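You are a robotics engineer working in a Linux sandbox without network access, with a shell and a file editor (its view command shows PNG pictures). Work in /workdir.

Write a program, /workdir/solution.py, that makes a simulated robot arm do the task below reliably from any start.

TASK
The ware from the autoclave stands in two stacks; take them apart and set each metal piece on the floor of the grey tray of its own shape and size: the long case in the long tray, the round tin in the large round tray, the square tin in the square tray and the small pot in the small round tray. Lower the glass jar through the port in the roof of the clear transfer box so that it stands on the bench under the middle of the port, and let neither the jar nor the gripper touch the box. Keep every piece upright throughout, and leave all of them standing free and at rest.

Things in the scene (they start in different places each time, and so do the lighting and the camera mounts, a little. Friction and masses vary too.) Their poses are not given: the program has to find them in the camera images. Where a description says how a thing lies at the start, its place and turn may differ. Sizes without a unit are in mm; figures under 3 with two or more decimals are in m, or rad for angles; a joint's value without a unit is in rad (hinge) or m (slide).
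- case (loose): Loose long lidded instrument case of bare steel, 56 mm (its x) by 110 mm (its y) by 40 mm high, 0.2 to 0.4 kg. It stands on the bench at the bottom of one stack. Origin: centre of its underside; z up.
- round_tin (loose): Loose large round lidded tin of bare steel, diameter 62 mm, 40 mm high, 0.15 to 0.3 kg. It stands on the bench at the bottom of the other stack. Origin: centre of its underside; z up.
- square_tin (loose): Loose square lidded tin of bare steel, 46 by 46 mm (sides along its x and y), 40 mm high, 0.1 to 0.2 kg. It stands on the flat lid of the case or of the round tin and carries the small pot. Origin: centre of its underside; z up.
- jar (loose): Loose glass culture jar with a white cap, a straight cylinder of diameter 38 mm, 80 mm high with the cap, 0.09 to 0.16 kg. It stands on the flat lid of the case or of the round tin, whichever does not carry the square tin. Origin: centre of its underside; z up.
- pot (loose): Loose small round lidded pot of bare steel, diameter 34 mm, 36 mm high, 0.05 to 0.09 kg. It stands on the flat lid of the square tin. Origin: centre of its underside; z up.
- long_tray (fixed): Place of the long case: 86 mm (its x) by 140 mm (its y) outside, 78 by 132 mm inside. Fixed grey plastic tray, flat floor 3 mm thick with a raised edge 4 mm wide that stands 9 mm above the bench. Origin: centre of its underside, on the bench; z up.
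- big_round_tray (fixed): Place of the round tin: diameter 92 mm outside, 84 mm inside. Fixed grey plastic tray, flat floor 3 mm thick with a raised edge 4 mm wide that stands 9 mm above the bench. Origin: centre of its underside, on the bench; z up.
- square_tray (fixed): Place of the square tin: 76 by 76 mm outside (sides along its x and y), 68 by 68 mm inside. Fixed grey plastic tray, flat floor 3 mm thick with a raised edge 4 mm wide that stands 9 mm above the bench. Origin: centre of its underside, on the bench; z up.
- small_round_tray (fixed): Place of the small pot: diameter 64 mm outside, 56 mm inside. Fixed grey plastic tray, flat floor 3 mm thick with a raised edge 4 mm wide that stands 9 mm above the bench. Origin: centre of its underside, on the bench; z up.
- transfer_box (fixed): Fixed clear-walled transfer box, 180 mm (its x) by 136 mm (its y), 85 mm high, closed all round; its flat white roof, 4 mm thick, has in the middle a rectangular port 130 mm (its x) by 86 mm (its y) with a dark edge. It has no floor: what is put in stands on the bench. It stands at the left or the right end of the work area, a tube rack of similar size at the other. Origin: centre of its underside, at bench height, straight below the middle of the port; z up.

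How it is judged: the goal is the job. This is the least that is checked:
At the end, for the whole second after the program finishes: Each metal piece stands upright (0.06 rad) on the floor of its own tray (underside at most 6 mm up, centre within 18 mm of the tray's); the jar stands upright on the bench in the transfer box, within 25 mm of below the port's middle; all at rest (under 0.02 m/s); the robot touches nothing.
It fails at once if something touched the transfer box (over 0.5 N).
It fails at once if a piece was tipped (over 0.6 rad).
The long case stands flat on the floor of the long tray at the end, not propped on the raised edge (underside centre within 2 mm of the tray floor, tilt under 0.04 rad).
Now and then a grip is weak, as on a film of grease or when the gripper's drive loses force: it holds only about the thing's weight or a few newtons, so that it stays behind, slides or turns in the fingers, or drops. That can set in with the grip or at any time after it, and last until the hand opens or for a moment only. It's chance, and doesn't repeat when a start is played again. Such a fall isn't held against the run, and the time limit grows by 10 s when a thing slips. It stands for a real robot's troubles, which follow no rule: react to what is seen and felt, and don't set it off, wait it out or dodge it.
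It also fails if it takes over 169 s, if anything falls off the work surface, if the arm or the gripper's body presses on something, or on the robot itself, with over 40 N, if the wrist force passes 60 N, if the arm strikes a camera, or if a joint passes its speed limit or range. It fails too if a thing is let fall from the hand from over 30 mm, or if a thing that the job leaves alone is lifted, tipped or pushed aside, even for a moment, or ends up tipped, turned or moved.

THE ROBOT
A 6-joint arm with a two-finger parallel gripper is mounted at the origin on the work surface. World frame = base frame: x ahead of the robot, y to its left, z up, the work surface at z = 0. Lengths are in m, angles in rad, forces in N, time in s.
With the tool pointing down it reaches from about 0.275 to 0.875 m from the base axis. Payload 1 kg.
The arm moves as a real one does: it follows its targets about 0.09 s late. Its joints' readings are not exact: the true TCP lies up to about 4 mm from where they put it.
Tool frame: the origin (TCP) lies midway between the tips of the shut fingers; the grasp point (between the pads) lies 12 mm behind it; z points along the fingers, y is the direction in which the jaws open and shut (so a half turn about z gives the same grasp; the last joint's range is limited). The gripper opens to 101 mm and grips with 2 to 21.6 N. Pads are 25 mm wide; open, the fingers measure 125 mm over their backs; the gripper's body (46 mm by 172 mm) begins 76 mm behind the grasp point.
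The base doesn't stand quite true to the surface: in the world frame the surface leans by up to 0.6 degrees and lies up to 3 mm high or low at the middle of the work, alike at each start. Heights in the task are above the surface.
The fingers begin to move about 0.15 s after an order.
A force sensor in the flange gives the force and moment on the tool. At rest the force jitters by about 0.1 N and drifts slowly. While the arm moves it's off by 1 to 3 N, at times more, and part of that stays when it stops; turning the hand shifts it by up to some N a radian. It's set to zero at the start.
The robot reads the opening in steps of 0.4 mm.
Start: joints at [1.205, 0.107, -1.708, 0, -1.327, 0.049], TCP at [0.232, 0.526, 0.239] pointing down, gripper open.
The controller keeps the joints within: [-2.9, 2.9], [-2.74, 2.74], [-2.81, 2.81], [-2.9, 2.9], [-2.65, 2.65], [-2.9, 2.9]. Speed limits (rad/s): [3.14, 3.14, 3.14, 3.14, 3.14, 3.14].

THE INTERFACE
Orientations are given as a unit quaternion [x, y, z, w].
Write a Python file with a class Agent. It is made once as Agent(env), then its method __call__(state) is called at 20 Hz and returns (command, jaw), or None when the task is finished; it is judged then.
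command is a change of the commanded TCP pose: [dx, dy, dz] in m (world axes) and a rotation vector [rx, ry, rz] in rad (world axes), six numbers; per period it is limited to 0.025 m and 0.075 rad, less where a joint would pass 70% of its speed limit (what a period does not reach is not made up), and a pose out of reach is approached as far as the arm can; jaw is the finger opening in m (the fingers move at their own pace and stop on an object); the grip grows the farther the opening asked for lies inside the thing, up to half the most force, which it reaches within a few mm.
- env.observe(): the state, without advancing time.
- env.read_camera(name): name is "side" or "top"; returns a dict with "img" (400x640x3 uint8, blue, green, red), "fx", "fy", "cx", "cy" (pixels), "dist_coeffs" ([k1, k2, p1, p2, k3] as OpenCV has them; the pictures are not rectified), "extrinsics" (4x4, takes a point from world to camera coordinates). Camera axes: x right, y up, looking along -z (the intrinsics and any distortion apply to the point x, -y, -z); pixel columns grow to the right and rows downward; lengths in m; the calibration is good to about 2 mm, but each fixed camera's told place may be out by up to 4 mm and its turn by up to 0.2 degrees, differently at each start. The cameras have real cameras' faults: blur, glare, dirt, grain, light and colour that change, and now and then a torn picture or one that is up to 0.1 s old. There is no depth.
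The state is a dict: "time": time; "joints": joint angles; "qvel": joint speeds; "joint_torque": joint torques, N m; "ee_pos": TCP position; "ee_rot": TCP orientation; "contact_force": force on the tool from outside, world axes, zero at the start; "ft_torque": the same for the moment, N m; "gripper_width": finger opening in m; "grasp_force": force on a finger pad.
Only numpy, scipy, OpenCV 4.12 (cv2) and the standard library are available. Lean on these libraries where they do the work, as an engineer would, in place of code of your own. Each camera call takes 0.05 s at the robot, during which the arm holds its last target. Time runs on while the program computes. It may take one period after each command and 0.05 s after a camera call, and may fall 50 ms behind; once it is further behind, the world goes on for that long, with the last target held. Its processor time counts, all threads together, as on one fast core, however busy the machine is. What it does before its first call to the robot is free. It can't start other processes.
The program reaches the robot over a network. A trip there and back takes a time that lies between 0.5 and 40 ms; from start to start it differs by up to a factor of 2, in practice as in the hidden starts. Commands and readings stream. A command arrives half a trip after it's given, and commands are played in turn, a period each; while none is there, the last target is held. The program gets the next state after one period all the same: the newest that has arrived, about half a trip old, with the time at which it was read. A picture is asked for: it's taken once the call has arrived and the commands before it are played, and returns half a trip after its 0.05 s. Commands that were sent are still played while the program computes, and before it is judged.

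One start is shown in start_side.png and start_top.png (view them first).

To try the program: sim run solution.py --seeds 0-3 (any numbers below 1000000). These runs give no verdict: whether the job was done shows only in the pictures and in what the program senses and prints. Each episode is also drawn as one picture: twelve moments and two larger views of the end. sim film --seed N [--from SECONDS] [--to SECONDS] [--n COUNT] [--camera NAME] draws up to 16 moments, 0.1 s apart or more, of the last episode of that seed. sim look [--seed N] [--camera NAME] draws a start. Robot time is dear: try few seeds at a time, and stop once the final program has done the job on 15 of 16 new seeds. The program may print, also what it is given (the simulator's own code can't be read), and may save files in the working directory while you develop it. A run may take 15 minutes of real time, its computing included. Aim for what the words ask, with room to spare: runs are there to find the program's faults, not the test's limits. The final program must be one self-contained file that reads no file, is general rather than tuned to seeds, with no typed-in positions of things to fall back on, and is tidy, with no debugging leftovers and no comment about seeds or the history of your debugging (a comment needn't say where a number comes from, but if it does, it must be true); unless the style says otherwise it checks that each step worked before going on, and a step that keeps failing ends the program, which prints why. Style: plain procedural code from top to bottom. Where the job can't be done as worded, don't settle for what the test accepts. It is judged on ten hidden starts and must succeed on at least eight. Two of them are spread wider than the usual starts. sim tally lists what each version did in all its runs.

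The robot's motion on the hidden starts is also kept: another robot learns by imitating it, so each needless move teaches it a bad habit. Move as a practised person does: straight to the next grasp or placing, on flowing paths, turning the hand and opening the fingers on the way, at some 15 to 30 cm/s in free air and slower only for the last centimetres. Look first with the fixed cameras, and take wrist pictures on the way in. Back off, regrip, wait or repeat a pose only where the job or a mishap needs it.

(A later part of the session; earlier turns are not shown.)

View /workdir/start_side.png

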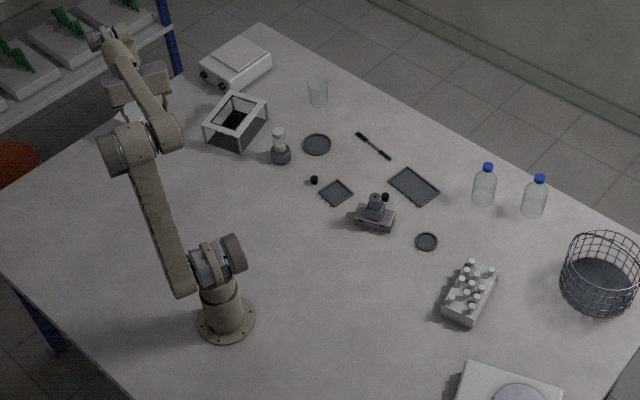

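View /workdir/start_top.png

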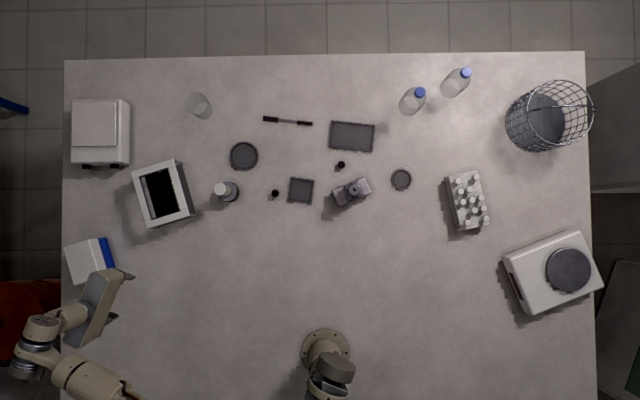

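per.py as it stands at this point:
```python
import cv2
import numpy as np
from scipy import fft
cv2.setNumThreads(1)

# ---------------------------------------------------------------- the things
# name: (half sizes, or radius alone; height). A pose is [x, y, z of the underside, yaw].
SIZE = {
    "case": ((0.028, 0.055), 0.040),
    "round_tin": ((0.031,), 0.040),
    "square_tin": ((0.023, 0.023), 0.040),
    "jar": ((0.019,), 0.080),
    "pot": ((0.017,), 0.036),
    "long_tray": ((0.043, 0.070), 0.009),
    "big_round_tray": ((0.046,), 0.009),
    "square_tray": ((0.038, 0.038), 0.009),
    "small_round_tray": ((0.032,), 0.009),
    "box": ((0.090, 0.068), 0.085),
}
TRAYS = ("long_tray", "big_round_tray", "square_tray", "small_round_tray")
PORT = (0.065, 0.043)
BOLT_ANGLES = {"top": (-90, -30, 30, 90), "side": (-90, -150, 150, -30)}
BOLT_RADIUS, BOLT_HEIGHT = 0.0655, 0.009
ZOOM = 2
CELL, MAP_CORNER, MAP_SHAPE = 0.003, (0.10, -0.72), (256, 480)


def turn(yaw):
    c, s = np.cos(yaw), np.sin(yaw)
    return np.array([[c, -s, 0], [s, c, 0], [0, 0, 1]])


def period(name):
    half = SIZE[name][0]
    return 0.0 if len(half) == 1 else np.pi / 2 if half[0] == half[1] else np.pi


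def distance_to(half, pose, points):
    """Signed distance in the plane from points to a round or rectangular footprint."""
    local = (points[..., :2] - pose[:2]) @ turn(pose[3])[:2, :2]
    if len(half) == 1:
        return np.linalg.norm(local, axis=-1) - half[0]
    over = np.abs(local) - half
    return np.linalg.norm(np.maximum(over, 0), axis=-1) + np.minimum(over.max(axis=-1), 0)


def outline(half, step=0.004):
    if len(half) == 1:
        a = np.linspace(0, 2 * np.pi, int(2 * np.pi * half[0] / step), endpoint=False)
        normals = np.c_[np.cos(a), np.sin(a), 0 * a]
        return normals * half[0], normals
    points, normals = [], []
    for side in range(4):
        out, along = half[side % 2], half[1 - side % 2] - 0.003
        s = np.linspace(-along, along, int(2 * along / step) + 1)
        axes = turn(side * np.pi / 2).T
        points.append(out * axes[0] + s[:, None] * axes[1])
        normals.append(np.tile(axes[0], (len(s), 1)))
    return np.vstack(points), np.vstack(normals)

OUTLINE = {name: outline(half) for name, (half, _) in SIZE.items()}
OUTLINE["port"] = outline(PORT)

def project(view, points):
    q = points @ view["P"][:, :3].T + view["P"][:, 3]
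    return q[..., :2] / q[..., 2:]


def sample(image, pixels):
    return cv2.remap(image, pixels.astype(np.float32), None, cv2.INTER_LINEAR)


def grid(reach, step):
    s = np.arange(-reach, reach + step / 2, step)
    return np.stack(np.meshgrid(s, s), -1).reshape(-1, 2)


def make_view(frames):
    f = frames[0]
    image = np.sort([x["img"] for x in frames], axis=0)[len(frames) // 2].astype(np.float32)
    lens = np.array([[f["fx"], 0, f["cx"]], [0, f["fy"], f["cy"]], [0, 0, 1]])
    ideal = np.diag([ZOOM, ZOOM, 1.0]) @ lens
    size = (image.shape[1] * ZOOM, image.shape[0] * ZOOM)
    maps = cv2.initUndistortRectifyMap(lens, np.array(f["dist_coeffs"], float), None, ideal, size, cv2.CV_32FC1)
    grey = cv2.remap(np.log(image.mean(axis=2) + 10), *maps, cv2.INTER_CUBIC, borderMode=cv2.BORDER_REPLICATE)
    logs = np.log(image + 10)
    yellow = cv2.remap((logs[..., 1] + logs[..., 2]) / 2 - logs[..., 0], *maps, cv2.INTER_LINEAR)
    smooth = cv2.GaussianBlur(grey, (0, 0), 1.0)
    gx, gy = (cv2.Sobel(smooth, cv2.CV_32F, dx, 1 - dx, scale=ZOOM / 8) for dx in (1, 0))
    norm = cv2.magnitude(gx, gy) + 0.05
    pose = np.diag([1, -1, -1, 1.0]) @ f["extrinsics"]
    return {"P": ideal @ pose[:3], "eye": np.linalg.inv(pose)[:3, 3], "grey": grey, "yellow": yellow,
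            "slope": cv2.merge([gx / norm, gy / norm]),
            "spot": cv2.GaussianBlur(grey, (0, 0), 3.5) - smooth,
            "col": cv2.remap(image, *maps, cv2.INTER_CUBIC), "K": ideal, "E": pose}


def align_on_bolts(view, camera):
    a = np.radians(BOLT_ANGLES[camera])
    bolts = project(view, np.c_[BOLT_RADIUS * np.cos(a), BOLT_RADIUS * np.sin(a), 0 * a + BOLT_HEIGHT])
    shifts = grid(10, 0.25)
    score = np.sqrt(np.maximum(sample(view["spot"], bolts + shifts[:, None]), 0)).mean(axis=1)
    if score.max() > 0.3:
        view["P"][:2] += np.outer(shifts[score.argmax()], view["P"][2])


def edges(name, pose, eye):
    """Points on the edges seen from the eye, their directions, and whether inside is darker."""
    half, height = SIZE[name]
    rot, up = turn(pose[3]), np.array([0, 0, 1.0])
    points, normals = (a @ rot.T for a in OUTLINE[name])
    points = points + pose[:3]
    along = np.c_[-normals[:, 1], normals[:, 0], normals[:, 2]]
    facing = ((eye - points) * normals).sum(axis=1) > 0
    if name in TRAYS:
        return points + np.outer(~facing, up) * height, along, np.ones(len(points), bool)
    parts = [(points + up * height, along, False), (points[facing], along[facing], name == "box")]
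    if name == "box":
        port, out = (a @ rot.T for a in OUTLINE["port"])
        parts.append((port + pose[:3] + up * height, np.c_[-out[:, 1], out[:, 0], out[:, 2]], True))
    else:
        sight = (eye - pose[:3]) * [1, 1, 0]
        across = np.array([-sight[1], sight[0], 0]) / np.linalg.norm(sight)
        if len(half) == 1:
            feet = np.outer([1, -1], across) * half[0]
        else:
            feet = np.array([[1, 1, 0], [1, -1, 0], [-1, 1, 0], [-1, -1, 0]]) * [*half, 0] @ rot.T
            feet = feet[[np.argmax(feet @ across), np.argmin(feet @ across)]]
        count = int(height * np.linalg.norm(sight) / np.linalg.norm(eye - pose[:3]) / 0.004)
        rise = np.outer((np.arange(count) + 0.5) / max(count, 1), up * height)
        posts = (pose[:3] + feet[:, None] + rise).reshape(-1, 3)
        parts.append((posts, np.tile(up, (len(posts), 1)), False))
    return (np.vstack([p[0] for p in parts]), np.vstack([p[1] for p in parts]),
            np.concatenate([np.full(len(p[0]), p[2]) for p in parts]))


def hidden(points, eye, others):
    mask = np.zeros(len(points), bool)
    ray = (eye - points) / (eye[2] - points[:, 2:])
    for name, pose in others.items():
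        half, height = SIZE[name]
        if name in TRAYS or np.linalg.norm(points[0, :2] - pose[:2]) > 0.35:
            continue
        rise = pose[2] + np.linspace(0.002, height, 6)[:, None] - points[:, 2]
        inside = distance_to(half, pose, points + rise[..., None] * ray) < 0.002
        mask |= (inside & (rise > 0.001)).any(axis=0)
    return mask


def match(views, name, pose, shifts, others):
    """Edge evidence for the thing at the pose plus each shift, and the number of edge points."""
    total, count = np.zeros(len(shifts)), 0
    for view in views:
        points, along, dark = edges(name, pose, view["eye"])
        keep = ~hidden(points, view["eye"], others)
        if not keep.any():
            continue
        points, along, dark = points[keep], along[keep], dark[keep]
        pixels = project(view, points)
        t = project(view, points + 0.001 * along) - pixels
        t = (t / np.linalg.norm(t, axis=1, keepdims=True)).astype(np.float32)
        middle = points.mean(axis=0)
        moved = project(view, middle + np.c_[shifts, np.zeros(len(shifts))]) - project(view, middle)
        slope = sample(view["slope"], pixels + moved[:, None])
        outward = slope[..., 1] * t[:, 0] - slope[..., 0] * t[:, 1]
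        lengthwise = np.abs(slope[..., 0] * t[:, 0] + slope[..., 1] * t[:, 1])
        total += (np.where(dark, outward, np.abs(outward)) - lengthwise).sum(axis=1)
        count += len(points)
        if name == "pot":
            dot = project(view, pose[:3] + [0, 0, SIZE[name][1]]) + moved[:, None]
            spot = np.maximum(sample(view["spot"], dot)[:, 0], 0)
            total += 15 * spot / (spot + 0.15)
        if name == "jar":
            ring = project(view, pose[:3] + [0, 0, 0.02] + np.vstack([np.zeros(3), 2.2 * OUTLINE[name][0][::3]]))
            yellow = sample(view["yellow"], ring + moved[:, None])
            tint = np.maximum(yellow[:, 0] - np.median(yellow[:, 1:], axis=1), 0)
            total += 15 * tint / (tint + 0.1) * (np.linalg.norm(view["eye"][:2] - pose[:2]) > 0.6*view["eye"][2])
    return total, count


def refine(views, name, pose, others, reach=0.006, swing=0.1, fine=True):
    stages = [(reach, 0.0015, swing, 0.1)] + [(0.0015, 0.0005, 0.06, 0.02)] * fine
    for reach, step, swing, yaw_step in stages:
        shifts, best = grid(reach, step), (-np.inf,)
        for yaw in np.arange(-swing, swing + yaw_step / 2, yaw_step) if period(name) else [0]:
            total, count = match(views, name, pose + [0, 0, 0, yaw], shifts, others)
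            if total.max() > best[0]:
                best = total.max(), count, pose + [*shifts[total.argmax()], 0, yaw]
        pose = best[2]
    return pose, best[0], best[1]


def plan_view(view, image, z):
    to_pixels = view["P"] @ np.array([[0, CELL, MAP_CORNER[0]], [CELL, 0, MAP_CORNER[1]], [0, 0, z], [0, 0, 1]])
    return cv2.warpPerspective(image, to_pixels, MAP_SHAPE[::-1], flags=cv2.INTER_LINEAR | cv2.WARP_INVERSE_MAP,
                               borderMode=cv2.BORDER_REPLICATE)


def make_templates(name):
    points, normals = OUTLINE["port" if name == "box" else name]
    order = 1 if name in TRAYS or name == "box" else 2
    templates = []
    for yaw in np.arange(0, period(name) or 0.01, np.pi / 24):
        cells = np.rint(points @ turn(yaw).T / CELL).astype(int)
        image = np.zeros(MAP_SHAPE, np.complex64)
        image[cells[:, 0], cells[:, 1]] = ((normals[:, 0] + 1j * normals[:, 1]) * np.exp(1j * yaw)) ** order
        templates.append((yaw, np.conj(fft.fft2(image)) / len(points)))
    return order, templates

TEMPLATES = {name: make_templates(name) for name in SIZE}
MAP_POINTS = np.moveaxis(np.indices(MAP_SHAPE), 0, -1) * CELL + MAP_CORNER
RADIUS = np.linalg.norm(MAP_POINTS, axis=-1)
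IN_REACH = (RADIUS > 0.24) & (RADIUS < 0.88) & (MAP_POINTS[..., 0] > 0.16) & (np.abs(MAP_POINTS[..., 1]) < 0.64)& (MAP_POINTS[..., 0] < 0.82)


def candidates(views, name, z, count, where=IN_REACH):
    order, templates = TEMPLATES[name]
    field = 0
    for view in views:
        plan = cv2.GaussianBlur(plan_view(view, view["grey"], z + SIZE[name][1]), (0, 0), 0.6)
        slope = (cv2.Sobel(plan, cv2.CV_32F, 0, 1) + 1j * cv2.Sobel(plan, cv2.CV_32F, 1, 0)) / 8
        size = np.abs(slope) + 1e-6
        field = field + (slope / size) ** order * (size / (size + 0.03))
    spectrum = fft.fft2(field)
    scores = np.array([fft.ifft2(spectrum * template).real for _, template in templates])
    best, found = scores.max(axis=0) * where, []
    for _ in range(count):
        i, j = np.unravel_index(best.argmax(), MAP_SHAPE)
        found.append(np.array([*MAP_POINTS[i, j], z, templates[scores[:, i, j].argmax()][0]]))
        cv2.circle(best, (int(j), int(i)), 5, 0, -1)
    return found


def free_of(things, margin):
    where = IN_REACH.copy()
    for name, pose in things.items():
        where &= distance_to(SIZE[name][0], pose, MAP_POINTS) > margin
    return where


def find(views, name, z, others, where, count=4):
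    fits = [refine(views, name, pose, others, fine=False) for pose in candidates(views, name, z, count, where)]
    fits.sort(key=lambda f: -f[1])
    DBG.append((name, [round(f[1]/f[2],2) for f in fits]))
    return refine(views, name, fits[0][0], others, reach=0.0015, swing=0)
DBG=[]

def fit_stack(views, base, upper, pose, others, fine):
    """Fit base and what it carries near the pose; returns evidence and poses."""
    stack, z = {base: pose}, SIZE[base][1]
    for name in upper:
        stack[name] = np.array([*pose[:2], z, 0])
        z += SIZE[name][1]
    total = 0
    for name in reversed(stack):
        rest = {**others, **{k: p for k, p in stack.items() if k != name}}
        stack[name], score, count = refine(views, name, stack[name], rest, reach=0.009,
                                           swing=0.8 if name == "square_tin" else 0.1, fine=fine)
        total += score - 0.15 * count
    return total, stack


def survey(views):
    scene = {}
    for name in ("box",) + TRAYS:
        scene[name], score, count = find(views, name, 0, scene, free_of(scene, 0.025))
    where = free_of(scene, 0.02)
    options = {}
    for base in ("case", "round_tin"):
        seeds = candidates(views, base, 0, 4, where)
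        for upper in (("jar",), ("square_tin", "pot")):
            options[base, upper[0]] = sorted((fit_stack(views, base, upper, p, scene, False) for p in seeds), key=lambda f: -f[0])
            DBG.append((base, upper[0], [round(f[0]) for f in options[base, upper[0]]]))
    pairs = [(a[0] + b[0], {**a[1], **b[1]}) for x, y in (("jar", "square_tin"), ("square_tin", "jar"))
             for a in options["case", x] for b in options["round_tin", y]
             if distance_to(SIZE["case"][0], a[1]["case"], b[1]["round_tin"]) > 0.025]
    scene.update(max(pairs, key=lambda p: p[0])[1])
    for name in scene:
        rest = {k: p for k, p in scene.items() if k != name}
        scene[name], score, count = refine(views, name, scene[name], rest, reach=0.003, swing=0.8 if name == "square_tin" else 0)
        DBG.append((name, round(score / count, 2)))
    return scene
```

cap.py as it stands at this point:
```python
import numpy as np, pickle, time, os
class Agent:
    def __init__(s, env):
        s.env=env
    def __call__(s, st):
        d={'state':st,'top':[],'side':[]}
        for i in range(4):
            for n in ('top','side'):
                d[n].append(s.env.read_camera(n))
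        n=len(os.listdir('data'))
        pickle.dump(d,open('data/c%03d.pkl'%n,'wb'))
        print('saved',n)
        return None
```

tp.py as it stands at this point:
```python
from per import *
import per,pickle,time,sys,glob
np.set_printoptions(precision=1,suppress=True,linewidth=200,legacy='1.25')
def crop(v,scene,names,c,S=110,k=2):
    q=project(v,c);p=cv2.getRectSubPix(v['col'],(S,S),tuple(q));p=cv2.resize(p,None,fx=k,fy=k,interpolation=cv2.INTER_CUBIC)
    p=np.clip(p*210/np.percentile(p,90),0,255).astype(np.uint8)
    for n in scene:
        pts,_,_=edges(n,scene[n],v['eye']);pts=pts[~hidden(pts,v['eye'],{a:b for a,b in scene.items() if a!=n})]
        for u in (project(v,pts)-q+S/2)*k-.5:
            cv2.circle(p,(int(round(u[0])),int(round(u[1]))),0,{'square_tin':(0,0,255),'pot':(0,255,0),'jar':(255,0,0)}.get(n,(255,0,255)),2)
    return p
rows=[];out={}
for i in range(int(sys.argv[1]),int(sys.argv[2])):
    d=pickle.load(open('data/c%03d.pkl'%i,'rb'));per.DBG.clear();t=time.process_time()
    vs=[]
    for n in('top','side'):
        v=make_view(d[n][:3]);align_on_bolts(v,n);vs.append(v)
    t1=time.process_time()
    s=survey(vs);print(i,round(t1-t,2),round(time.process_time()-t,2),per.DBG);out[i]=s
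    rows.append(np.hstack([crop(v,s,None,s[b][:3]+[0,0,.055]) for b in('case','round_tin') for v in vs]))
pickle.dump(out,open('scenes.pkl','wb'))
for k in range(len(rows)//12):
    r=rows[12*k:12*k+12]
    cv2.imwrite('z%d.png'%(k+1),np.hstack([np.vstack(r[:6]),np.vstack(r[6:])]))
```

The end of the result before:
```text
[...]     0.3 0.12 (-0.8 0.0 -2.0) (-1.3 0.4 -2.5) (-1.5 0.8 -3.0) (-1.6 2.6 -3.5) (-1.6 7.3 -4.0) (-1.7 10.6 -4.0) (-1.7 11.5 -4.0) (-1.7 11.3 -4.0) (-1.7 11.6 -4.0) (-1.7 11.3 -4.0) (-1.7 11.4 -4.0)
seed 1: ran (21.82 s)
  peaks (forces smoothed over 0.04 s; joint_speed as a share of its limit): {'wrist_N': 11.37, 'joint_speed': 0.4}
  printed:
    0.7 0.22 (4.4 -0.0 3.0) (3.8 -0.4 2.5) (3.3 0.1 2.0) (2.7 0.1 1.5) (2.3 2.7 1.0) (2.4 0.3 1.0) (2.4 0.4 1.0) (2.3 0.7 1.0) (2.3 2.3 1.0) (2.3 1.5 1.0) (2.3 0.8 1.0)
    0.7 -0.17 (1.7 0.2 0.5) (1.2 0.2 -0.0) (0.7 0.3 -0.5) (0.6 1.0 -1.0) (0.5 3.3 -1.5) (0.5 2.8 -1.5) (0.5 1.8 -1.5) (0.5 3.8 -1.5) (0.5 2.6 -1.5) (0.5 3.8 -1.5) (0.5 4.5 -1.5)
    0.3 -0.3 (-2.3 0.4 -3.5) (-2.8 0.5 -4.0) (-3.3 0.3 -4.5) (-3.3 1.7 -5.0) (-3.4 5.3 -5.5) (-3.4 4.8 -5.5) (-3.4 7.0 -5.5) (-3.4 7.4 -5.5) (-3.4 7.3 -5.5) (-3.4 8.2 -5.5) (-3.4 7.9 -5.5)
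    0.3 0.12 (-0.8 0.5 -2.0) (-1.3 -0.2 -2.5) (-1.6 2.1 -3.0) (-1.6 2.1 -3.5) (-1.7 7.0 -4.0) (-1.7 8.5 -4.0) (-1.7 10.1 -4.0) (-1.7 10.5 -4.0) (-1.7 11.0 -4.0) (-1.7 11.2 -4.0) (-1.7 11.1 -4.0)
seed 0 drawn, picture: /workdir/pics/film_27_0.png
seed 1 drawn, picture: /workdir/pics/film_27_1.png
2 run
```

```bash
cd /workdir; cat > solution.py <<'E'
"""Unstack the autoclave ware: each metal piece into its tray, the jar into the transfer box.

Things are found by matching their 3-D edges in both fixed cameras. Each piece is then moved on
one rounded arc, set down by touch and checked in the next pictures. A pose is
[x, y, height of the underside above the bench, yaw]. A heading is the direction of the jaws' travel.
Functions that move the arm are generators, which yield one command per control period.
"""
from itertools import permutations
from types import SimpleNamespace

import cv2
import numpy as np
from scipy import fft
from scipy.ndimage import uniform_filter1d
from scipy.spatial import ConvexHull
from scipy.spatial.transform import Rotation

cv2.setNumThreads(1)

# Footprint (half sizes, or the radius alone) and height of each kind of thing.
SIZE = {
    "case": ((0.028, 0.055), 0.040),
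    "round_tin": ((0.031,), 0.040),
    "square_tin": ((0.023, 0.023), 0.040),
    "jar": ((0.019,), 0.080),
    "pot": ((0.017,), 0.036),
    "long_tray": ((0.043, 0.070), 0.009),
    "big_round_tray": ((0.046,), 0.009),
    "square_tray": ((0.038, 0.038), 0.009),
    "small_round_tray": ((0.032,), 0.009),
    "box": ((0.090, 0.068), 0.085),
    "rack": ((0.084, 0.046), 0.045),
    "stopper": ((0.011,), 0.018),
}
HOME = {"jar": "box", "pot": "small_round_tray", "square_tin": "square_tray",
        "round_tin": "big_round_tray", "case": "long_tray"}
TRAYS = ("long_tray", "big_round_tray", "square_tray", "small_round_tray")
TRAY_FLOOR = 0.003
PORT = (0.068, 0.046)  # half sizes, over the dark edge
TUBE_HEIGHT = 0.075
BOTTLE = ((0.036,), 0.150)

# The bench in the base frame: its slope, and its height at MIDDLE to the arm and to the cameras.
MIDDLE, BENCH_SLOPE = np.array([0.5, 0.0]), np.array([0.0087, 0.0043])
BENCH_FELT, BENCH_SEEN = -0.0005, -0.003

# The robot. The bolt heads on its base flange serve to check the cameras' aim.
START_TCP = (0.232, 0.526, 0.239)
BOLT_ANGLES = {"top": (-90, -30, 30, 90), "side": (-90, -150, 150, -30)}
BOLT_RADIUS, BOLT_HEIGHT = 0.0655, 0.009
SHOULDER_HEIGHT, UPPER_ARM, FOREARM, WRIST_TO_TIP = 0.27, 0.408, 0.547, 0.304
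BODY, BODY_ABOVE_TIP = (0.086, 0.023), 0.088
WRIST_RANGE = 2.6

# Motion.
PERIOD = 0.05
SPEED, ACCELERATION, TURN_RATE, TOUCH_SPEED = 0.28, 0.8, 1.2, 0.025
BLEND = 0.045  # paths pass this far above things, and their corners are rounded over this length
TRIES = 4

# Vision.
ZOOM = 2
GOOD_MATCH, FEW_POINTS = 0.3, 25
CELL, MAP_CORNER, MAP_SHAPE = 0.003, (0.10, -0.72), (256, 480)
MAP_POINTS = np.moveaxis(np.indices(MAP_SHAPE), 0, -1) * CELL + MAP_CORNER
WORK_AREA = ((np.abs(np.linalg.norm(MAP_POINTS, axis=-1) - 0.57) < 0.31)
             & (np.abs(MAP_POINTS - (0.49, 0)) < (0.33, 0.64)).all(axis=-1))
UP = np.array([0.0, 0.0, 1.0])


class GiveUp(Exception):
    """The job can't go on; the message says why."""


# ------------------------------------------------------------------ geometry

def turn(yaw):
    c, s = np.cos(yaw), np.sin(yaw)
    return np.array([[c, -s, 0], [s, c, 0], [0, 0, 1]])


def symmetry(name):
    """The least turn that maps the thing onto itself; 0 for a round one."""
    half = SIZE[name][0]
    return 0.0 if len(half) == 1 else np.pi / 2 if half[0] == half[1] else np.pi


def distance_to(half, pose, points):
    """Signed distance in the plane from points to a round or rectangular footprint."""
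    local = (points[..., :2] - pose[:2]) @ turn(pose[3])[:2, :2]
    if len(half) == 1:
        return np.linalg.norm(local, axis=-1) - half[0]
    over = np.abs(local) - half
    return np.linalg.norm(np.maximum(over, 0), axis=-1) + np.minimum(over.max(axis=-1), 0)


def outline(half, step=0.004):
    """Points round a footprint and their outward normals."""
    if len(half) == 1:
        a = np.linspace(0, 2 * np.pi, int(2 * np.pi * half[0] / step), endpoint=False)
        normals = np.c_[np.cos(a), np.sin(a), 0 * a]
        return normals * half[0], normals
    points, normals = [], []
    for side in range(4):
        out, along = half[side % 2], half[1 - side % 2] - 0.003
        s = np.linspace(-along, along, int(2 * along / step) + 1)
        axes = turn(side * np.pi / 2).T
        points.append(out * axes[0] + s[:, None] * axes[1])
        normals.append(np.tile(axes[0], (len(s), 1)))
    return np.vstack(points), np.vstack(normals)


OUTLINE = {name: outline(half) for name, (half, _) in SIZE.items()} | {"port": outline(PORT)}


def grid(reach, step):
    s = np.arange(-reach, reach + step / 2, step)
    return np.stack(np.meshgrid(s, s), axis=-1).reshape(-1, 2)


def without(things, name):
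    return {other: pose for other, pose in things.items() if other != name}


def arm_spheres(tip, heading):
    """Rows [x, y, z, radius] that roughly cover the arm with its fingertips at tip."""
    reach = np.linalg.norm(tip[:2])
    out, left, _ = turn(np.arctan2(tip[1], tip[0])).T
    shoulder, wrist = SHOULDER_HEIGHT * UP, tip + WRIST_TO_TIP * UP
    span = np.linalg.norm(wrist - shoulder)
    bend = np.arccos(np.clip((UPPER_ARM ** 2 + span ** 2 - FOREARM ** 2) / (2 * UPPER_ARM * span), -1, 1))
    pitch = np.arctan2(wrist[2] - shoulder[2], reach) + bend
    elbow = shoulder + UPPER_ARM * (np.cos(pitch) * out + np.sin(pitch) * UP)
    jaws = turn(heading)[:, 0]
    links = [(shoulder + 0.06 * left, elbow + 0.06 * left, 0.065), (elbow, elbow + 0.12 * left, 0.06),
             (elbow, wrist, 0.05), (wrist - 0.03 * left, wrist + 0.03 * left, 0.045),
             (wrist, tip + 0.13 * UP, 0.035)]
    links += [(tip + z * UP - 0.07 * jaws, tip + z * UP + 0.07 * jaws, 0.033) for z in (0.105, 0.15)]
    links += [(tip + side * jaws, tip + side * jaws + 0.08 * UP, 0.018) for side in (-0.04, 0.04)]
    return np.vstack([np.linspace([*a, r], [*b, r], int(np.linalg.norm(b - a) / r) + 2) for a, b, r in links])


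def behind_arm(points, eye, spheres):
    sight = eye - points
    sight /= np.linalg.norm(sight, axis=1, keepdims=True)
    offsets = spheres[:, None, :3] - points
    along = (offsets * sight).sum(axis=2)
    return (((offsets ** 2).sum(axis=2) - along ** 2 < spheres[:, 3:] ** 2) & (along > 0)).any(axis=0)


def behind_things(points, eye, things):
    mask = np.zeros(len(points), bool)
    ray = (eye - points) / (eye[2] - points[:, 2:])
    for name, pose in things.items():
        half, height = SIZE[name]
        if name in TRAYS or np.linalg.norm(points[0, :2] - pose[:2]) > 0.3:
            continue
        levels = np.array([height]) if name == "box" else np.linspace(0.002, height, 6)
        rise = pose[2] + levels[:, None] - points[:, 2]
        crossing = points + rise[..., None] * ray
        blocked = (distance_to(half, pose, crossing) < 0.002) & (rise > 0.001)
        if name == "box":
            blocked &= distance_to(PORT, pose, crossing) > -0.005
        mask |= blocked.any(axis=0)
    return mask


# ------------------------------------------------------------------ pictures

def project(view, points):
    q = points @ view.matrix[:, :3].T + view.matrix[:, 3]
    return q[..., :2] / q[..., 2:]


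def sample(image, pixels):
    return cv2.remap(image, pixels.astype(np.float32), None, cv2.INTER_LINEAR)


def plan_view(view, image, z):
    """The image laid onto the map of the bench, for things at height z."""
    to_pixels = view.matrix @ [[0, CELL, MAP_CORNER[0]], [CELL, 0, MAP_CORNER[1]], [0, 0, z], [0, 0, 1]]
    return cv2.warpPerspective(image, to_pixels, MAP_SHAPE[::-1], borderMode=cv2.BORDER_REPLICATE,
                               flags=cv2.INTER_LINEAR | cv2.WARP_INVERSE_MAP)


def make_view(camera, frames, spheres):
    """Rectified feature images of the frames' median, with the camera's projection."""
    image = frames[0]["img"]
    if len(frames) == 3:
        a, b, c = (frame["img"] for frame in frames)
        image = np.maximum(np.minimum(a, b), np.minimum(np.maximum(a, b), c))
    blue, green, red = cv2.split(cv2.log(image.astype(np.float32) + 10))
    grey = cv2.remap((blue + green + red) / 3, *camera.maps, cv2.INTER_CUBIC, borderMode=cv2.BORDER_REPLICATE)
    yellow = cv2.remap((green + red) / 2 - blue, *camera.maps, cv2.INTER_LINEAR, borderMode=cv2.BORDER_REPLICATE)
    smooth = cv2.GaussianBlur(grey, (0, 0), 1.0)
    gx, gy = (cv2.Sobel(smooth, cv2.CV_32F, dx, 1 - dx, scale=ZOOM / 8) for dx in (1, 0))
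    norm = cv2.magnitude(gx, gy) + 0.05
    return SimpleNamespace(matrix=camera.matrix, eye=camera.eye, spheres=spheres, grey=grey, yellow=yellow,
                           slope=cv2.merge([gx / norm, gy / norm]),
                           spot=cv2.GaussianBlur(grey, (0, 0), 3.5) - smooth)


def make_camera(frame):
    lens = np.array([[frame["fx"], 0, frame["cx"]], [0, frame["fy"], frame["cy"]], [0, 0, 1]])
    ideal = np.diag([ZOOM, ZOOM, 1.0]) @ lens
    size = (frame["img"].shape[1] * ZOOM, frame["img"].shape[0] * ZOOM)
    maps = cv2.initUndistortRectifyMap(lens, np.array(frame["dist_coeffs"], float), None, ideal, size, cv2.CV_32FC1)
    bench_to_base = np.eye(4)
    bench_to_base[2] = [*BENCH_SLOPE, 1, BENCH_SEEN - BENCH_SLOPE @ MIDDLE]
    pose = np.diag([1.0, -1, -1, 1]) @ frame["extrinsics"] @ bench_to_base
    return SimpleNamespace(maps=maps, matrix=ideal @ pose[:3], eye=np.linalg.inv(pose)[:3, 3])


def align_on_bolts(name, camera, view):
    """Shift the camera's projection so that the base's bolt heads fall where they are seen."""
    a = np.radians(BOLT_ANGLES[name])
    xy = BOLT_RADIUS * np.c_[np.cos(a), np.sin(a)]
    bolts = project(view, np.c_[xy, BOLT_HEIGHT - BENCH_SEEN - (xy - MIDDLE) @ BENCH_SLOPE])
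    shifts = grid(10, 0.25)
    score = np.sqrt(np.maximum(sample(view.spot, bolts + shifts[:, None]), 0)).mean(axis=1)
    if score.max() > 0.3:
        camera.matrix[:2] += np.outer(shifts[score.argmax()], camera.matrix[2])


def look(job, shots=1):
    """Views from both cameras, made of one shot each or of the median of three."""
    views, spheres = [], arm_spheres(job.tip, job.heading)
    for name in ("top", "side"):
        frames = [job.env.read_camera(name) for _ in range(shots)]
        first = name not in job.cameras
        if first:
            job.cameras[name] = make_camera(frames[0])
        views.append(make_view(job.cameras[name], frames, spheres))
        if first:
            align_on_bolts(name, job.cameras[name], views[-1])
    return views


# ------------------------------------------------------------------ matching a thing's edges

def edges(name, pose, eye):
    """Points on the edges that face the eye, their directions, and whether the inside is the darker."""
    half, height = SIZE[name]
    rot = turn(pose[3])
    points, normals = (a @ rot.T for a in OUTLINE[name])
    points = points + pose[:3]
    along = normals @ turn(np.pi / 2).T
    facing = ((eye - points) * normals).sum(axis=1) > 0
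    if name in TRAYS or name == "stopper":
        return points + np.outer(~facing, UP * height), along, np.ones(len(points), bool)
    parts = [(points + UP * height, along, False), (points[facing], along[facing], name == "box")]
    if name == "box":
        port, outward = (a @ rot.T for a in OUTLINE["port"])
        parts.append((port + pose[:3] + UP * height, outward @ turn(np.pi / 2).T, True))
    else:
        sight = eye - pose[:3]
        across = turn(np.arctan2(sight[1], sight[0]))[:, 1]
        foot = across * half[0] if len(half) == 1 else rot @ (np.sign(across @ rot) * [*half, 0])
        count = int(height * np.linalg.norm(sight[:2]) / np.linalg.norm(sight) / 0.004)
        rise = np.linspace(0, height, count + 2)[1:-1, None] * UP
        posts = pose[:3] + np.vstack([rise + foot, rise - foot])
        parts.append((posts, np.tile(UP, (len(posts), 1)), False))
    return (np.vstack([p[0] for p in parts]), np.vstack([p[1] for p in parts]),
            np.concatenate([np.full(len(p[0]), p[2]) for p in parts]))


def markings(view, name, pose, moved):
    """Evidence from the dark dot on the pot's lid and from the yellow medium in the jar."""
    if name == "pot":
        spot = sample(view.spot, project(view, pose[:3] + UP * SIZE[name][1]) + moved[:, None])[:, 0]
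        return 15 * np.maximum(spot, 0) / (np.abs(spot) + 0.15)
    if name == "jar" and np.linalg.norm(view.eye[:2] - pose[:2]) > 0.6 * view.eye[2]:
        middle_and_ring = pose[:3] + 0.02 * UP + np.vstack([np.zeros(3), 2.2 * OUTLINE[name][0][::3]])
        yellow = sample(view.yellow, project(view, middle_and_ring) + moved[:, None])
        tint = np.maximum(yellow[:, 0] - np.median(yellow[:, 1:], axis=1), 0)
        return 15 * tint / (tint + 0.1)
    return 0


def match(views, name, pose, shifts, others):
    """Evidence for the thing at the pose plus each shift, and the number of edge points in sight."""
    total, count = np.zeros(len(shifts)), 0
    for view in views:
        points, along, dark = edges(name, pose, view.eye)
        keep = ~behind_things(points, view.eye, others)
        near = view.spheres + [0, 0, 0, 0.12]
        if behind_arm(pose[None, :3], view.eye, near)[0]:
            keep &= ~behind_arm(points, view.eye, view.spheres)
        if keep.sum() < 8:
            continue
        points, along, dark = points[keep], along[keep], dark[keep]
        pixels = project(view, points)
        t = project(view, points + 0.001 * along) - pixels
        t = (t / np.linalg.norm(t, axis=1, keepdims=True)).astype(np.float32)
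        middle = points.mean(axis=0)
        moved = project(view, middle + np.c_[shifts, np.zeros(len(shifts))]) - project(view, middle)
        slope = sample(view.slope, pixels + moved[:, None])
        outward = slope[..., 1] * t[:, 0] - slope[..., 0] * t[:, 1]
        lengthwise = np.abs(slope[..., 0] * t[:, 0] + slope[..., 1] * t[:, 1])
        total += (np.where(dark, outward, np.abs(outward)) - lengthwise).sum(axis=1)
        total += markings(view, name, pose, moved) * keep.mean()
        count += len(points)
    return total, count


def refine(views, name, pose, others, reach=0.006, swing=0.1, fine=True):
    """The best fit within reach and swing of the pose."""
    for reach, step, swing, yaw_step in [(reach, 0.0015, swing, 0.1)] + [(0.0015, 0.0005, 0.06, 0.02)] * fine:
        shifts, fits = grid(reach, step), []
        for yaw in np.arange(-swing, swing + yaw_step / 2, yaw_step) if symmetry(name) else [0]:
            total, count = match(views, name, pose + [0, 0, 0, yaw], shifts, others)
            fits.append(SimpleNamespace(pose=pose + [*shifts[total.argmax()], 0, yaw], score=total.max(),
                                        count=count, quality=total.max() / max(count, FEW_POINTS)))
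        best = max(fits, key=lambda fit: fit.score)
        pose = best.pose
    return best


def make_templates(name):
    """Spectra of the top outline at each yaw; order 1 wants a dark inside, order 2 either contrast."""
    points, normals = OUTLINE["port" if name == "box" else name]
    order = 1 if name in TRAYS + ("box", "stopper") else 2
    yaws, spectra = np.arange(0, symmetry(name) or 0.01, np.pi / 24), []
    for yaw in yaws:
        cells = np.rint(points @ turn(yaw).T / CELL).astype(int)
        image = np.zeros(MAP_SHAPE, np.complex64)
        image[cells[:, 0], cells[:, 1]] = ((normals[:, 0] + 1j * normals[:, 1]) * np.exp(1j * yaw)) ** order
        spectra.append(np.conj(fft.fft2(image)) / len(points))
    return order, yaws, spectra


TEMPLATES = {name: make_templates(name) for name in SIZE}


def candidates(views, name, z, where, count):
    """The likeliest poses at height z within the map mask, by correlating the top outline."""
    order, yaws, spectra = TEMPLATES[name]
    field = 0
    for view in views:
        plan = cv2.GaussianBlur(plan_view(view, view.grey, z + SIZE[name][1]), (0, 0), 0.6)
        slope = (cv2.Sobel(plan, cv2.CV_32F, 0, 1) + 1j * cv2.Sobel(plan, cv2.CV_32F, 1, 0)) / 8
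        size = np.abs(slope) + 1e-6
        field = field + (slope / size) ** order * (size / (size + 0.03))
    field = fft.fft2(field)
    scores = np.array([fft.ifft2(field * spectrum).real for spectrum in spectra])
    best, poses = scores.max(axis=0) * where, []
    while len(poses) < count and best.max() > 0:
        i, j = np.unravel_index(best.argmax(), MAP_SHAPE)
        poses.append(np.array([*MAP_POINTS[i, j], z, yaws[scores[:, i, j].argmax()]]))
        cv2.circle(best, (int(j), int(i)), 5, 0, -1)
    return poses


def find(views, name, z, where, others, count=3):
    """Rough fits of the candidates, best first."""
    fits = [refine(views, name, pose, others, fine=False) for pose in candidates(views, name, z, where, count)]
    return sorted(fits, key=lambda fit: -fit.score)


def near(name, pose, margin):
    """Map mask of the thing's footprint, grown by the margin."""
    mask = np.zeros(MAP_SHAPE, bool)
    i, j = np.rint((pose[:2] - MAP_CORNER) / CELL).astype(int)
    size = int((np.linalg.norm(SIZE[name][0]) + margin) / CELL) + 2
    window = np.s_[max(i - size, 0):i + size, max(j - size, 0):j + size]
    mask[window] = distance_to(SIZE[name][0], pose, MAP_POINTS[window]) < margin
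    return mask


def clear_of(things, margin):
    where = WORK_AREA.copy()
    for name, pose in things.items():
        where &= ~near(name, pose, margin)
    return where


# ------------------------------------------------------------------ the survey at the start

def fit_load(views, names, xy, others):
    """Fit the pieces that stand on a base near xy, named from the lowest up: evidence and poses."""
    load, z, evidence = {}, SIZE["case"][1], 0
    for name in names:
        load[name] = np.array([*xy, z, 0])
        z += SIZE[name][1]
    for name in reversed(names):
        fit = refine(views, name, load[name], others | without(load, name), 0.0105, 0.8, fine=False)
        load[name] = fit.pose
        evidence += fit.score - 0.15 * fit.count
    return evidence, load


def find_stacks(views, fixed):
    """Poses of the five pieces: the two stacks that together explain the pictures best."""
    where = clear_of(fixed, 0.02)
    cases = candidates(views, "case", 0, where, 3)
    spots = [pose[:2] for pose in cases[:2]]
    for name, z in (("pot", 0.08), ("jar", 0.04), ("round_tin", 0)):
        for fit in find(views, name, z, where, fixed, 6)[:2]:
            if all(np.linalg.norm(fit.pose[:2] - xy) > 0.008 for xy in spots):
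                spots.append(fit.pose[:2])
    stacks = {}
    for names in (("jar",), ("square_tin", "pot")):
        loads = sorted((fit_load(views, names, xy, fixed) for xy in spots), key=lambda load: -load[0])
        for evidence, load in loads[:3]:
            xy = load[names[0]][:2]
            bases = [("round_tin", np.array([*xy, 0, 0]))]
            bases += [("case", pose) for pose in cases if distance_to(SIZE["case"][0], pose, xy) < -0.005]
            for base, pose in bases:
                fit = refine(views, base, pose, fixed | load, 0.012, fine=False)
                stack = (evidence + fit.score - 0.15 * fit.count, load | {base: fit.pose})
                stacks.setdefault((base, names[0]), []).append(stack)
    pairs = [(a[0] + b[0], a[1] | b[1]) for on_case, on_tin in permutations(("jar", "square_tin"))
             for a in stacks.get(("case", on_case), []) for b in stacks[("round_tin", on_tin)]
             if distance_to(SIZE["case"][0], a[1]["case"], b[1]["round_tin"]) > 0.025]
    return max(pairs, key=lambda pair: pair[0])[1] if pairs else None


def find_clutter(views, things):
    """Footprint, height and pose of what must be left alone: the rack, stoppers and bottles."""
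    far_end = MAP_POINTS[..., 1] * np.sign(things["box"][1]) < -0.25
    rack = find(views, "rack", 0, clear_of(things, 0.04) & far_end, things)[0].pose
    clutter = [(tuple(np.add(SIZE["rack"][0], 0.005)), TUBE_HEIGHT, rack)]
    stoppers = find(views, "stopper", 0, clear_of(things | {"rack": rack}, 0.008), things, 8)
    clutter += [(*SIZE["stopper"], fit.pose) for fit in stoppers if fit.quality > 0.4]
    yellow = plan_view(views[0], views[0].yellow, BOTTLE[1])
    _, _, stats, centres = cv2.connectedComponentsWithStats((yellow < np.median(yellow) - 0.25).astype(np.uint8))
    for (column, row), area in zip(centres[1:], stats[1:, cv2.CC_STAT_AREA]):
        if 30 < area < 200:
            clutter.append((*BOTTLE, np.array([*MAP_POINTS[int(row), int(column)], 0, 0])))
    return clutter


def survey(job):
    """Find everything; returns what could not be made out, or None."""
    views, things = look(job, shots=3), {}
    for name in ("box",) + TRAYS:
        things[name] = find(views, name, 0, clear_of(things, 0.025), things)[0].pose
    pieces = find_stacks(views, things)
    if pieces is None:
        return "the two stacks"
    things |= pieces
    for name in things:
        fit = refine(views, name, things[name], without(things, name), 0.003, 0.8 if name == "square_tin" else 0)
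        if fit.quality < (0.2 if name in HOME else GOOD_MATCH):
            return "the " + name
        things[name] = fit.pose
    job.things, job.clutter = things, find_clutter(views, things)
    return None


# ------------------------------------------------------------------ planning

def solids(job, leave_out=None):
    """Footprint, height and pose of everything on the bench."""
    return [(*SIZE[name], pose) for name, pose in without(job.things, leave_out).items()] + job.clutter


def crowding(tip, heading, opening, obstacles):
    """A cost that grows as the fingers or the gripper's body come within 2 cm of an obstacle."""
    parts = (((opening / 2 + 0.012, 0.0125), 0), ((opening / 2 + 0.025, 0.0125), 0.06), (BODY, BODY_ABOVE_TIP))
    points = np.vstack([outline(half, 0.012)[0] + z * UP for half, z in parts]) @ turn(heading).T + tip
    cost = 0
    for half, height, pose in obstacles:
        gaps = np.hypot(np.maximum(distance_to(half, pose, points), 0),
                        np.maximum(points[:, 2] - pose[2] - height, 0))
        cost += 3 * (max(0.02 - gaps.min(), 0) / 0.01) ** 2
    return cost


def headings(pose, step, now):
    """The headings that fit the pose and keep the last joint within its range."""
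    options = pose[3] + step * np.arange(-48, 49) if step else now + np.pi / 12 * np.arange(-12, 13)
    return options[np.abs(np.arctan2(pose[1], pose[0]) - options - np.pi / 2) < WRIST_RANGE]


def plan_grip(job, name):
    """How to take and leave the piece, with little turning and with room for the hand."""
    pose, home = job.things[name], job.things[HOME[name]]
    width, floor = 2 * SIZE[name][0][0], 0 if name == "jar" else TRAY_FLOOR
    around = [solid for solid in solids(job, name) if solid[1] > 0.01]
    at_pick = [s for s in around if -0.005 < distance_to(s[0], s[2], pose) < 0.12]
    at_place = [s for s in around if -0.005 < distance_to(s[0], s[2], home) < 0.12]
    picks = headings(pose, symmetry(name), job.heading)
    places = headings(home, symmetry(HOME[name]), job.heading)
    plans = []
    for lift, slack, penalty in ((0, 0.026, 0), (0.008, 0.02, 4)):
        hang = (0.038 if name == "jar" else 0.013) + lift
        pick, place = pose[:3] + hang * UP, home[:3] + (floor + hang) * UP
        cost = (penalty + 0.6 * np.abs(picks - job.heading)[:, None] + np.abs(places - picks[:, None])
                + np.array([crowding(pick, h, width + slack, at_pick) for h in picks])[:, None]
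                + np.array([crowding(place, h, width + 0.014, at_place) for h in places]))
        i, j = np.unravel_index(cost.argmin(), cost.shape)
        plans.append(SimpleNamespace(cost=cost.min(), pick=pick, place=place, pick_heading=picks[i],
                                     place_heading=places[j], hang=hang, width=width, opening=width + slack))
    return min(plans, key=lambda plan: plan.cost)


def plan_path(job, end, heading, obstacles, hang=0.0, lift=0.0, end_speed=0.0):
    """One row [x, y, z, heading, clear of the start] per period: up, over the obstacles and down.

    hang is how far the load reaches below the fingertips, lift the least rise at the start.
    """
    start, step = job.tip, 0.001
    share = np.linspace(0, 1, 60)
    line = start + share[:, None] * (end - start)
    line[:, :2] *= np.maximum(min(0.3, *np.linalg.norm([start[:2], end[:2]], axis=1))
                              / np.linalg.norm(line[:, :2], axis=1, keepdims=True), 1)
    need = np.full(len(share), hang + BLEND)
    need[0], need[-1] = max(need[0], start[2] + lift), max(need[-1], end[2])
    for half, height, pose in obstacles:
        gap, top = distance_to(half, pose, line), pose[2] + height + BLEND
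        need = np.where(gap < 0.075, np.maximum(need, top + hang), need)
        need = np.where(gap < 0.1, np.maximum(need, top - BODY_ABOVE_TIP), need)
    hull = np.sort(ConvexHull(np.r_[np.c_[share, need], [[0, -1], [1, -1]]]).vertices)[:-2]
    line[:, 2] = np.interp(share, share[hull], need[hull])

    corners = np.vstack([start, line, end])
    at = np.r_[0, np.cumsum(np.linalg.norm(np.diff(corners, axis=0), axis=1) + 1e-9)]
    s = np.linspace(0, at[-1], int(at[-1] / step) + 3)
    path = np.column_stack([np.interp(s, at, axis) for axis in corners.T])
    pad = int(BLEND / step)
    path = np.pad(path, ((pad, pad), (0, 0)), "reflect", reflect_type="odd")
    path = uniform_filter1d(path, 2 * pad + 1, axis=0)[pad:-pad]
    free_from, free_to = max(at[1] - BLEND / 2, 0), min(at[-2] + BLEND / 2, at[-1])
    progress = np.clip((s - free_from) / (free_to - free_from + 1e-9), 0, 1)
    angle = job.heading + (heading - job.heading) * progress ** 2 * (3 - 2 * progress)

    run = np.r_[0, np.cumsum(np.linalg.norm(np.diff(path, axis=0), axis=1) + 1e-7)]
    curvature = np.linalg.norm(np.gradient(np.gradient(path, run, axis=0), run, axis=0), axis=1)
    limit = np.minimum.reduce([np.full(len(s), SPEED), np.sqrt(1.2 / (curvature + 1e-6)),
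                               TURN_RATE / (np.abs(np.gradient(angle, run)) + 1e-6),
                               0.05 + 6 * run, 0.035 + 5 * (run[-1] - run)]) ** 2
    limit[0], limit[-1] = 0, end_speed ** 2
    gain = 2 * ACCELERATION * run
    speed = np.sqrt(np.maximum(np.minimum(np.minimum.accumulate(limit - gain) + gain,
                                          np.minimum.accumulate((limit + gain)[::-1])[::-1] - gain), 0))
    times = np.r_[0, np.cumsum(2 * np.diff(run) / (speed[1:] + speed[:-1] + 1e-9))]
    ticks = np.linspace(0, times[-1], int(np.ceil(times[-1] / PERIOD)) + 1)[1:]
    return np.column_stack([np.interp(ticks, times, column) for column in (*path.T, angle, s >= free_from)])


def plan_order(things):
    """The two tall pieces first, then the rest by the shortest way."""
    under = min(("case", "round_tin"), key=lambda base: np.linalg.norm((things[base] - things["square_tin"])[:2]))
    orders = [("jar", "pot") + rest for rest in permutations(("square_tin", "case", "round_tin"))
              if rest.index("square_tin") < rest.index(under)]
    return min(orders, key=lambda order: sum(np.linalg.norm((things[HOME[a]] - things[b])[:2])
                                             for a, b in zip(order, order[1:])))


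# ------------------------------------------------------------------ moving

def bench_level(point):
    return BENCH_FELT + (point[:2] - MIDDLE) @ BENCH_SLOPE


def felt_tip(job):
    return job.state["ee_pos"] - bench_level(job.state["ee_pos"]) * UP


def step_to(job, tip, heading):
    """Command one period."""
    shift = tip - job.tip + (bench_level(tip) - bench_level(job.tip)) * UP
    command = np.r_[shift, 0, 0, heading - job.heading]
    job.velocity, job.tip, job.heading = np.r_[tip - job.tip, command[5]], np.array(tip), heading
    job.state = yield command, job.jaw
    job.forces.append(job.state["contact_force"][2])


def hold(job):
    yield from step_to(job, job.tip, job.heading)


def brake(job):
    velocity = job.velocity
    for share in (0.7, 0.4, 0.15, 0):
        yield from step_to(job, job.tip + share * velocity[:3], job.heading + share * velocity[3])


def usual_force(job):
    return np.median(job.forces[-20:-2] or [0])


def upward_push(job, usual):
    """The upward force beyond the usual one that has lasted for two readings."""
    return min(job.forces[-2:]) - usual


def follow(job, path, opening=None, width=None):
    """Run along the path. Returns "arrived", "bumped", or "lost" if a load of this width is gone."""
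    for *tip, heading, clear in path:
        if opening is not None and clear:
            job.jaw = opening
        yield from step_to(job, np.array(tip), heading)
        if width is not None and job.state["gripper_width"] < width - 0.005:
            yield from brake(job)
            return "lost"
        coming_down = job.velocity[2] < 0 and np.linalg.norm(job.tip[:2] - path[-1, :2]) < 0.005
        if coming_down and upward_push(job, usual_force(job)) > 4:
            yield from step_to(job, job.tip + min(felt_tip(job)[2] - job.tip[2], 0.02) * UP, job.heading)
            return "bumped"
    return "arrived"


def close_on(job, width):
    """Shut the fingers; true if they come to rest on something of this width."""
    job.jaw, readings = width - 0.014, []
    for _ in range(30):
        yield from hold(job)
        readings.append(job.state["gripper_width"])
        if len(readings) > 5 and np.ptp(readings[-3:]) < 0.0005 and readings[-1] < readings[0] - 0.002:
            break
    return abs(readings[-1] - width) < 0.004 and job.state["grasp_force"] > 1


def wait_open(job):
    for _ in range(30):
        if job.state["gripper_width"] > job.jaw - 0.003:
            return
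        yield from hold(job)
    raise GiveUp("the fingers do not open")


def touch_down(job, grip, usual):
    """Lower the load until it is felt to stand. One that touches early is pressed flat."""
    while job.tip[2] > grip.place[2] - 0.008:
        early = felt_tip(job)[2] > grip.place[2] + 0.003
        if upward_push(job, usual) > (7 if early else 1.5):
            break
        yield from step_to(job, job.tip - TOUCH_SPEED * PERIOD * UP, job.heading)
    yield from step_to(job, job.tip + max(felt_tip(job)[2] - job.tip[2], 0) * UP, job.heading)


def move_piece(job, name):
    """Take the piece to its place and open the fingers. Returns what went wrong, or None."""
    grip = plan_grip(job, name)
    path = plan_path(job, grip.pick, grip.pick_heading, solids(job))
    if (yield from follow(job, path, opening=grip.opening)) != "arrived":
        return "the fingers met something on the way down"
    if not (yield from close_on(job, grip.width)):
        job.jaw = grip.opening
        return f"the fingers shut to {1000 * job.state['gripper_width']:.0f} mm"

    path = plan_path(job, grip.place + 0.004 * UP, grip.place_heading, solids(job, name), hang=grip.hang,
                     lift=SIZE[name][1] - grip.hang + 0.03, end_speed=TOUCH_SPEED)
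    outcome = yield from follow(job, path, width=grip.width)
    if outcome == "lost":
        job.jaw = grip.opening
        return "it slipped from the fingers"
    yield from touch_down(job, grip, usual_force(job))
    job.jaw = grip.width + 0.014
    yield from hold(job)
    job.things[name] = np.array([*grip.place[:2], grip.place[2] - grip.hang, job.heading])
    return None


# ------------------------------------------------------------------ checking and recovering

def at_home(job, name):
    """Whether the piece stands under the port, or on its tray's floor clear of the edge."""
    pose, home = job.things[name], job.things[HOME[name]]
    if name == "jar":
        return np.linalg.norm(pose[:2] - home[:2]) < 0.02 and pose[2] < 0.01
    rim = OUTLINE[name][0] @ turn(pose[3]).T + pose[:3]
    return distance_to(SIZE[HOME[name]][0], home, rim).max() < -0.005 and pose[2] < 0.01


def covered(things, name):
    pose = things[name]
    return any(things[other][2] > pose[2] + 0.02 and distance_to(SIZE[name][0], pose, things[other]) < 0
               for other in HOME)


def review(job, views, names):
    """Fit the named pieces again near where they should be, and note which are seen and which are not."""
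    for name in names:
        placed = at_home(job, name)
        fit = refine(views, name, job.things[name], without(job.things, name), 0.012 if placed else 0.006,
                     0.8 if name == "square_tin" and not placed else 0.1)
        if fit.count < 0.8 * len(OUTLINE[name][0]):
            continue
        if fit.quality > GOOD_MATCH:
            job.things[name] = fit.pose
            job.missing.discard(name)
            job.unchecked.discard(name)
        elif fit.count > 2 * len(OUTLINE[name][0]):
            job.missing.add(name)


def step_aside(job, point, cameras):
    """Take the hand to the nearest place from which that many cameras see round the point."""
    ring = point + outline((0.045,), 0.03)[0]
    spots = np.c_[job.tip[:2] + grid(0.24, 0.04), np.full(13 * 13, max(job.tip[2], 0.14))]
    spots = spots[(np.abs(np.linalg.norm(spots[:, :2], axis=1) - 0.52) < 0.2) & (spots[:, 0] > 0.2)]
    for spot in sorted(spots, key=lambda spot: np.linalg.norm(spot - job.tip)):
        heading = min(headings(np.r_[spot, 0], 0, job.heading), key=lambda h: abs(h - job.heading))
        spheres = arm_spheres(spot, heading)
        if sum(not behind_arm(ring, c.eye, spheres).any() for c in job.cameras.values()) >= cameras:
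            for half, height, pose in solids(job):
                if distance_to(half, pose, spot) < 0.075:
                    spot[2] = max(spot[2], pose[2] + height + BLEND)
            if np.linalg.norm(spot - job.tip) > 0.002:
                yield from follow(job, plan_path(job, spot, heading, solids(job)))
            break
    for _ in range(3):
        yield from hold(job)


def search(job, views, name, centre):
    """Look for a piece that stands on the bench or on another piece near the centre."""
    others = without(job.things, name)
    pieces = {other: pose for other, pose in others.items() if other in HOME}
    around = np.linalg.norm(MAP_POINTS - centre[:2], axis=-1) < 0.18
    fits = find(views, name, 0, around & clear_of(pieces, 0.01), others, 8)
    for other, pose in pieces.items():
        fits += find(views, name, pose[2] + SIZE[other][1], around & near(other, pose, 0), others, 2)
    best = max(fits, key=lambda fit: fit.score - 0.15 * fit.count)
    return refine(views, name, best.pose, others, 0.003)


def recover(job, name, centre):
    """Find a piece again that is not where it was thought to be."""
    yield from wait_open(job)
    for _ in range(2):
        yield from step_aside(job, centre, cameras=2)
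        views = look(job, shots=3)
        fit = search(job, views, name, centre)
        if fit.quality > GOOD_MATCH:
            job.things[name] = fit.pose
            job.missing.discard(name)
            job.unchecked.discard(name)
            review(job, views, [other for other in HOME if other != name])
            return
    raise GiveUp(f"the {name} is not to be found standing upright")


# ------------------------------------------------------------------ the job

def do_job(job):
    jaws = Rotation.from_quat(job.state["ee_rot"]).as_matrix()[:, 0]
    job.heading = np.arctan2(jaws[1], jaws[0]) - np.pi / 2
    job.tip = START_TCP - bench_level(np.array(START_TCP)) * UP
    job.jaw = job.state["gripper_width"]

    for _ in range(TRIES):
        unseen = survey(job)
        if unseen is None:
            break
    else:
        raise GiveUp(f"can't make out {unseen}")

    order, tries = plan_order(job.things), dict.fromkeys(HOME, 0)
    while True:
        for name in sorted(job.missing):
            yield from recover(job, name, job.things[name][:3])
        todo = [name for name in order if not at_home(job, name) and not covered(job.things, name)]
        if not todo and not job.unchecked:
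            return
        if not todo:
            name = min(job.unchecked, key=lambda name: np.linalg.norm(job.things[name][:2] - job.tip[:2]))
            yield from step_aside(job, job.things[name][:3] + SIZE[name][1] * UP, cameras=1)
            review(job, look(job), HOME)
            job.missing |= job.unchecked & {name}
            continue

        name = todo[0]
        tries[name] += 1
        if tries[name] > TRIES:
            raise GiveUp(f"the {name} is still not in its place after {TRIES} tries")
        if distance_to(SIZE["box"][0], job.things["box"], job.things[name]) < 0:
            raise GiveUp(f"the {name} can't be taken without touching the transfer box")
        trouble = yield from move_piece(job, name)
        if trouble:
            print(f"{name}: {trouble}; looking for it again")
            yield from recover(job, name, job.tip * [1, 1, 0] + 0.03 * UP)
            continue
        following = [other for other in order if not at_home(job, other)][:1]
        review(job, look(job), sorted(job.unchecked) + following)
        job.unchecked.add(name)
        yield from wait_open(job)


class Agent:
    def __init__(self, env):
        self.job = SimpleNamespace(env=env, cameras={}, forces=[], missing=set(), unchecked=set())
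        self.steps = None

    def __call__(self, state):
        try:
            if self.steps is None:
                self.job.state, self.steps = state, do_job(self.job)
                return next(self.steps)
            return self.steps.send(state)
        except StopIteration:
            print("done: every piece was seen in its place")
        except GiveUp as reason:
            print("giving up:", reason)
        return None
E
cat > off.py <<'E'
import solution as S,pickle,time,sys,cv2,numpy as np
from types import SimpleNamespace as N
np.set_printoptions(precision=3,suppress=True,linewidth=200,legacy='1.25')
class Env:
    def __init__(s,d): s.d=d;s.k=0
    def read_camera(s,n): s.k+=1;return s.d[n][s.k%len(s.d[n])]
def mkjob(d):
    return N(env=Env(d),cameras={},forces=[],missing=set(),unchecked=set(),tip=np.array(S.START_TCP),heading=-.415)
def draw(v,things,clutter=()):
    p=np.exp(v.grey);p=cv2.cvtColor(np.clip(p*200/np.percentile(p,85),0,255).astype(np.uint8),cv2.COLOR_GRAY2BGR)
    for n in things:
        pts,_,_=S.edges(n,things[n],v.eye);pts=pts[~S.behind_things(pts,v.eye,S.without(things,n))]
        for u in S.project(v,pts): cv2.circle(p,(int(round(u[0])),int(round(u[1]))),0,{'square_tin':(0,0,255),'pot':(0,255,0),'jar':(255,0,0)}.get(n,(255,0,255)),1)
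    for h,z,q in clutter:
        for u in S.project(v,S.outline(h)[0]@S.turn(q[3]).T+q[:3]+[0,0,z]): cv2.circle(p,(int(u[0]),int(u[1])),1,(0,200,255),-1)
    return p
if __name__=='__main__':
    ims=[];out={}
    for i in range(int(sys.argv[1]),int(sys.argv[2])):
        d=pickle.load(open('data/c%03d.pkl'%i,'rb'));j=mkjob(d);t=time.process_time();r=S.survey(j);t=time.process_time()-t
        if r: print(i,'FAIL',r);continue
        t1=time.process_time();vs=S.look(j);t1=time.process_time()-t1;out[i]=j.things
        print(i,'%.2f %.2f'%(t,t1),{n[:6]:round(S.refine(vs,n,p,S.without(j.things,n),.0015,0,False).quality,2) for n,p in j.things.items()},len(j.clutter))
        ims.append(cv2.resize(draw(vs[0],j.things,j.clutter)[140:560,220:1040],None,fx=.8,fy=.8,interpolation=cv2.INTER_AREA))
    pickle.dump(out,open('scenes.pkl','wb'))
    for k in range(len(ims)//12): cv2.imwrite('z%d.png'%(k+1),np.vstack([np.hstack(ims[k*12+j*3:k*12+j*3+3]) for j in range(4)]))
E
OMP_NUM_THREADS=1 python3 off.py 0 24
```

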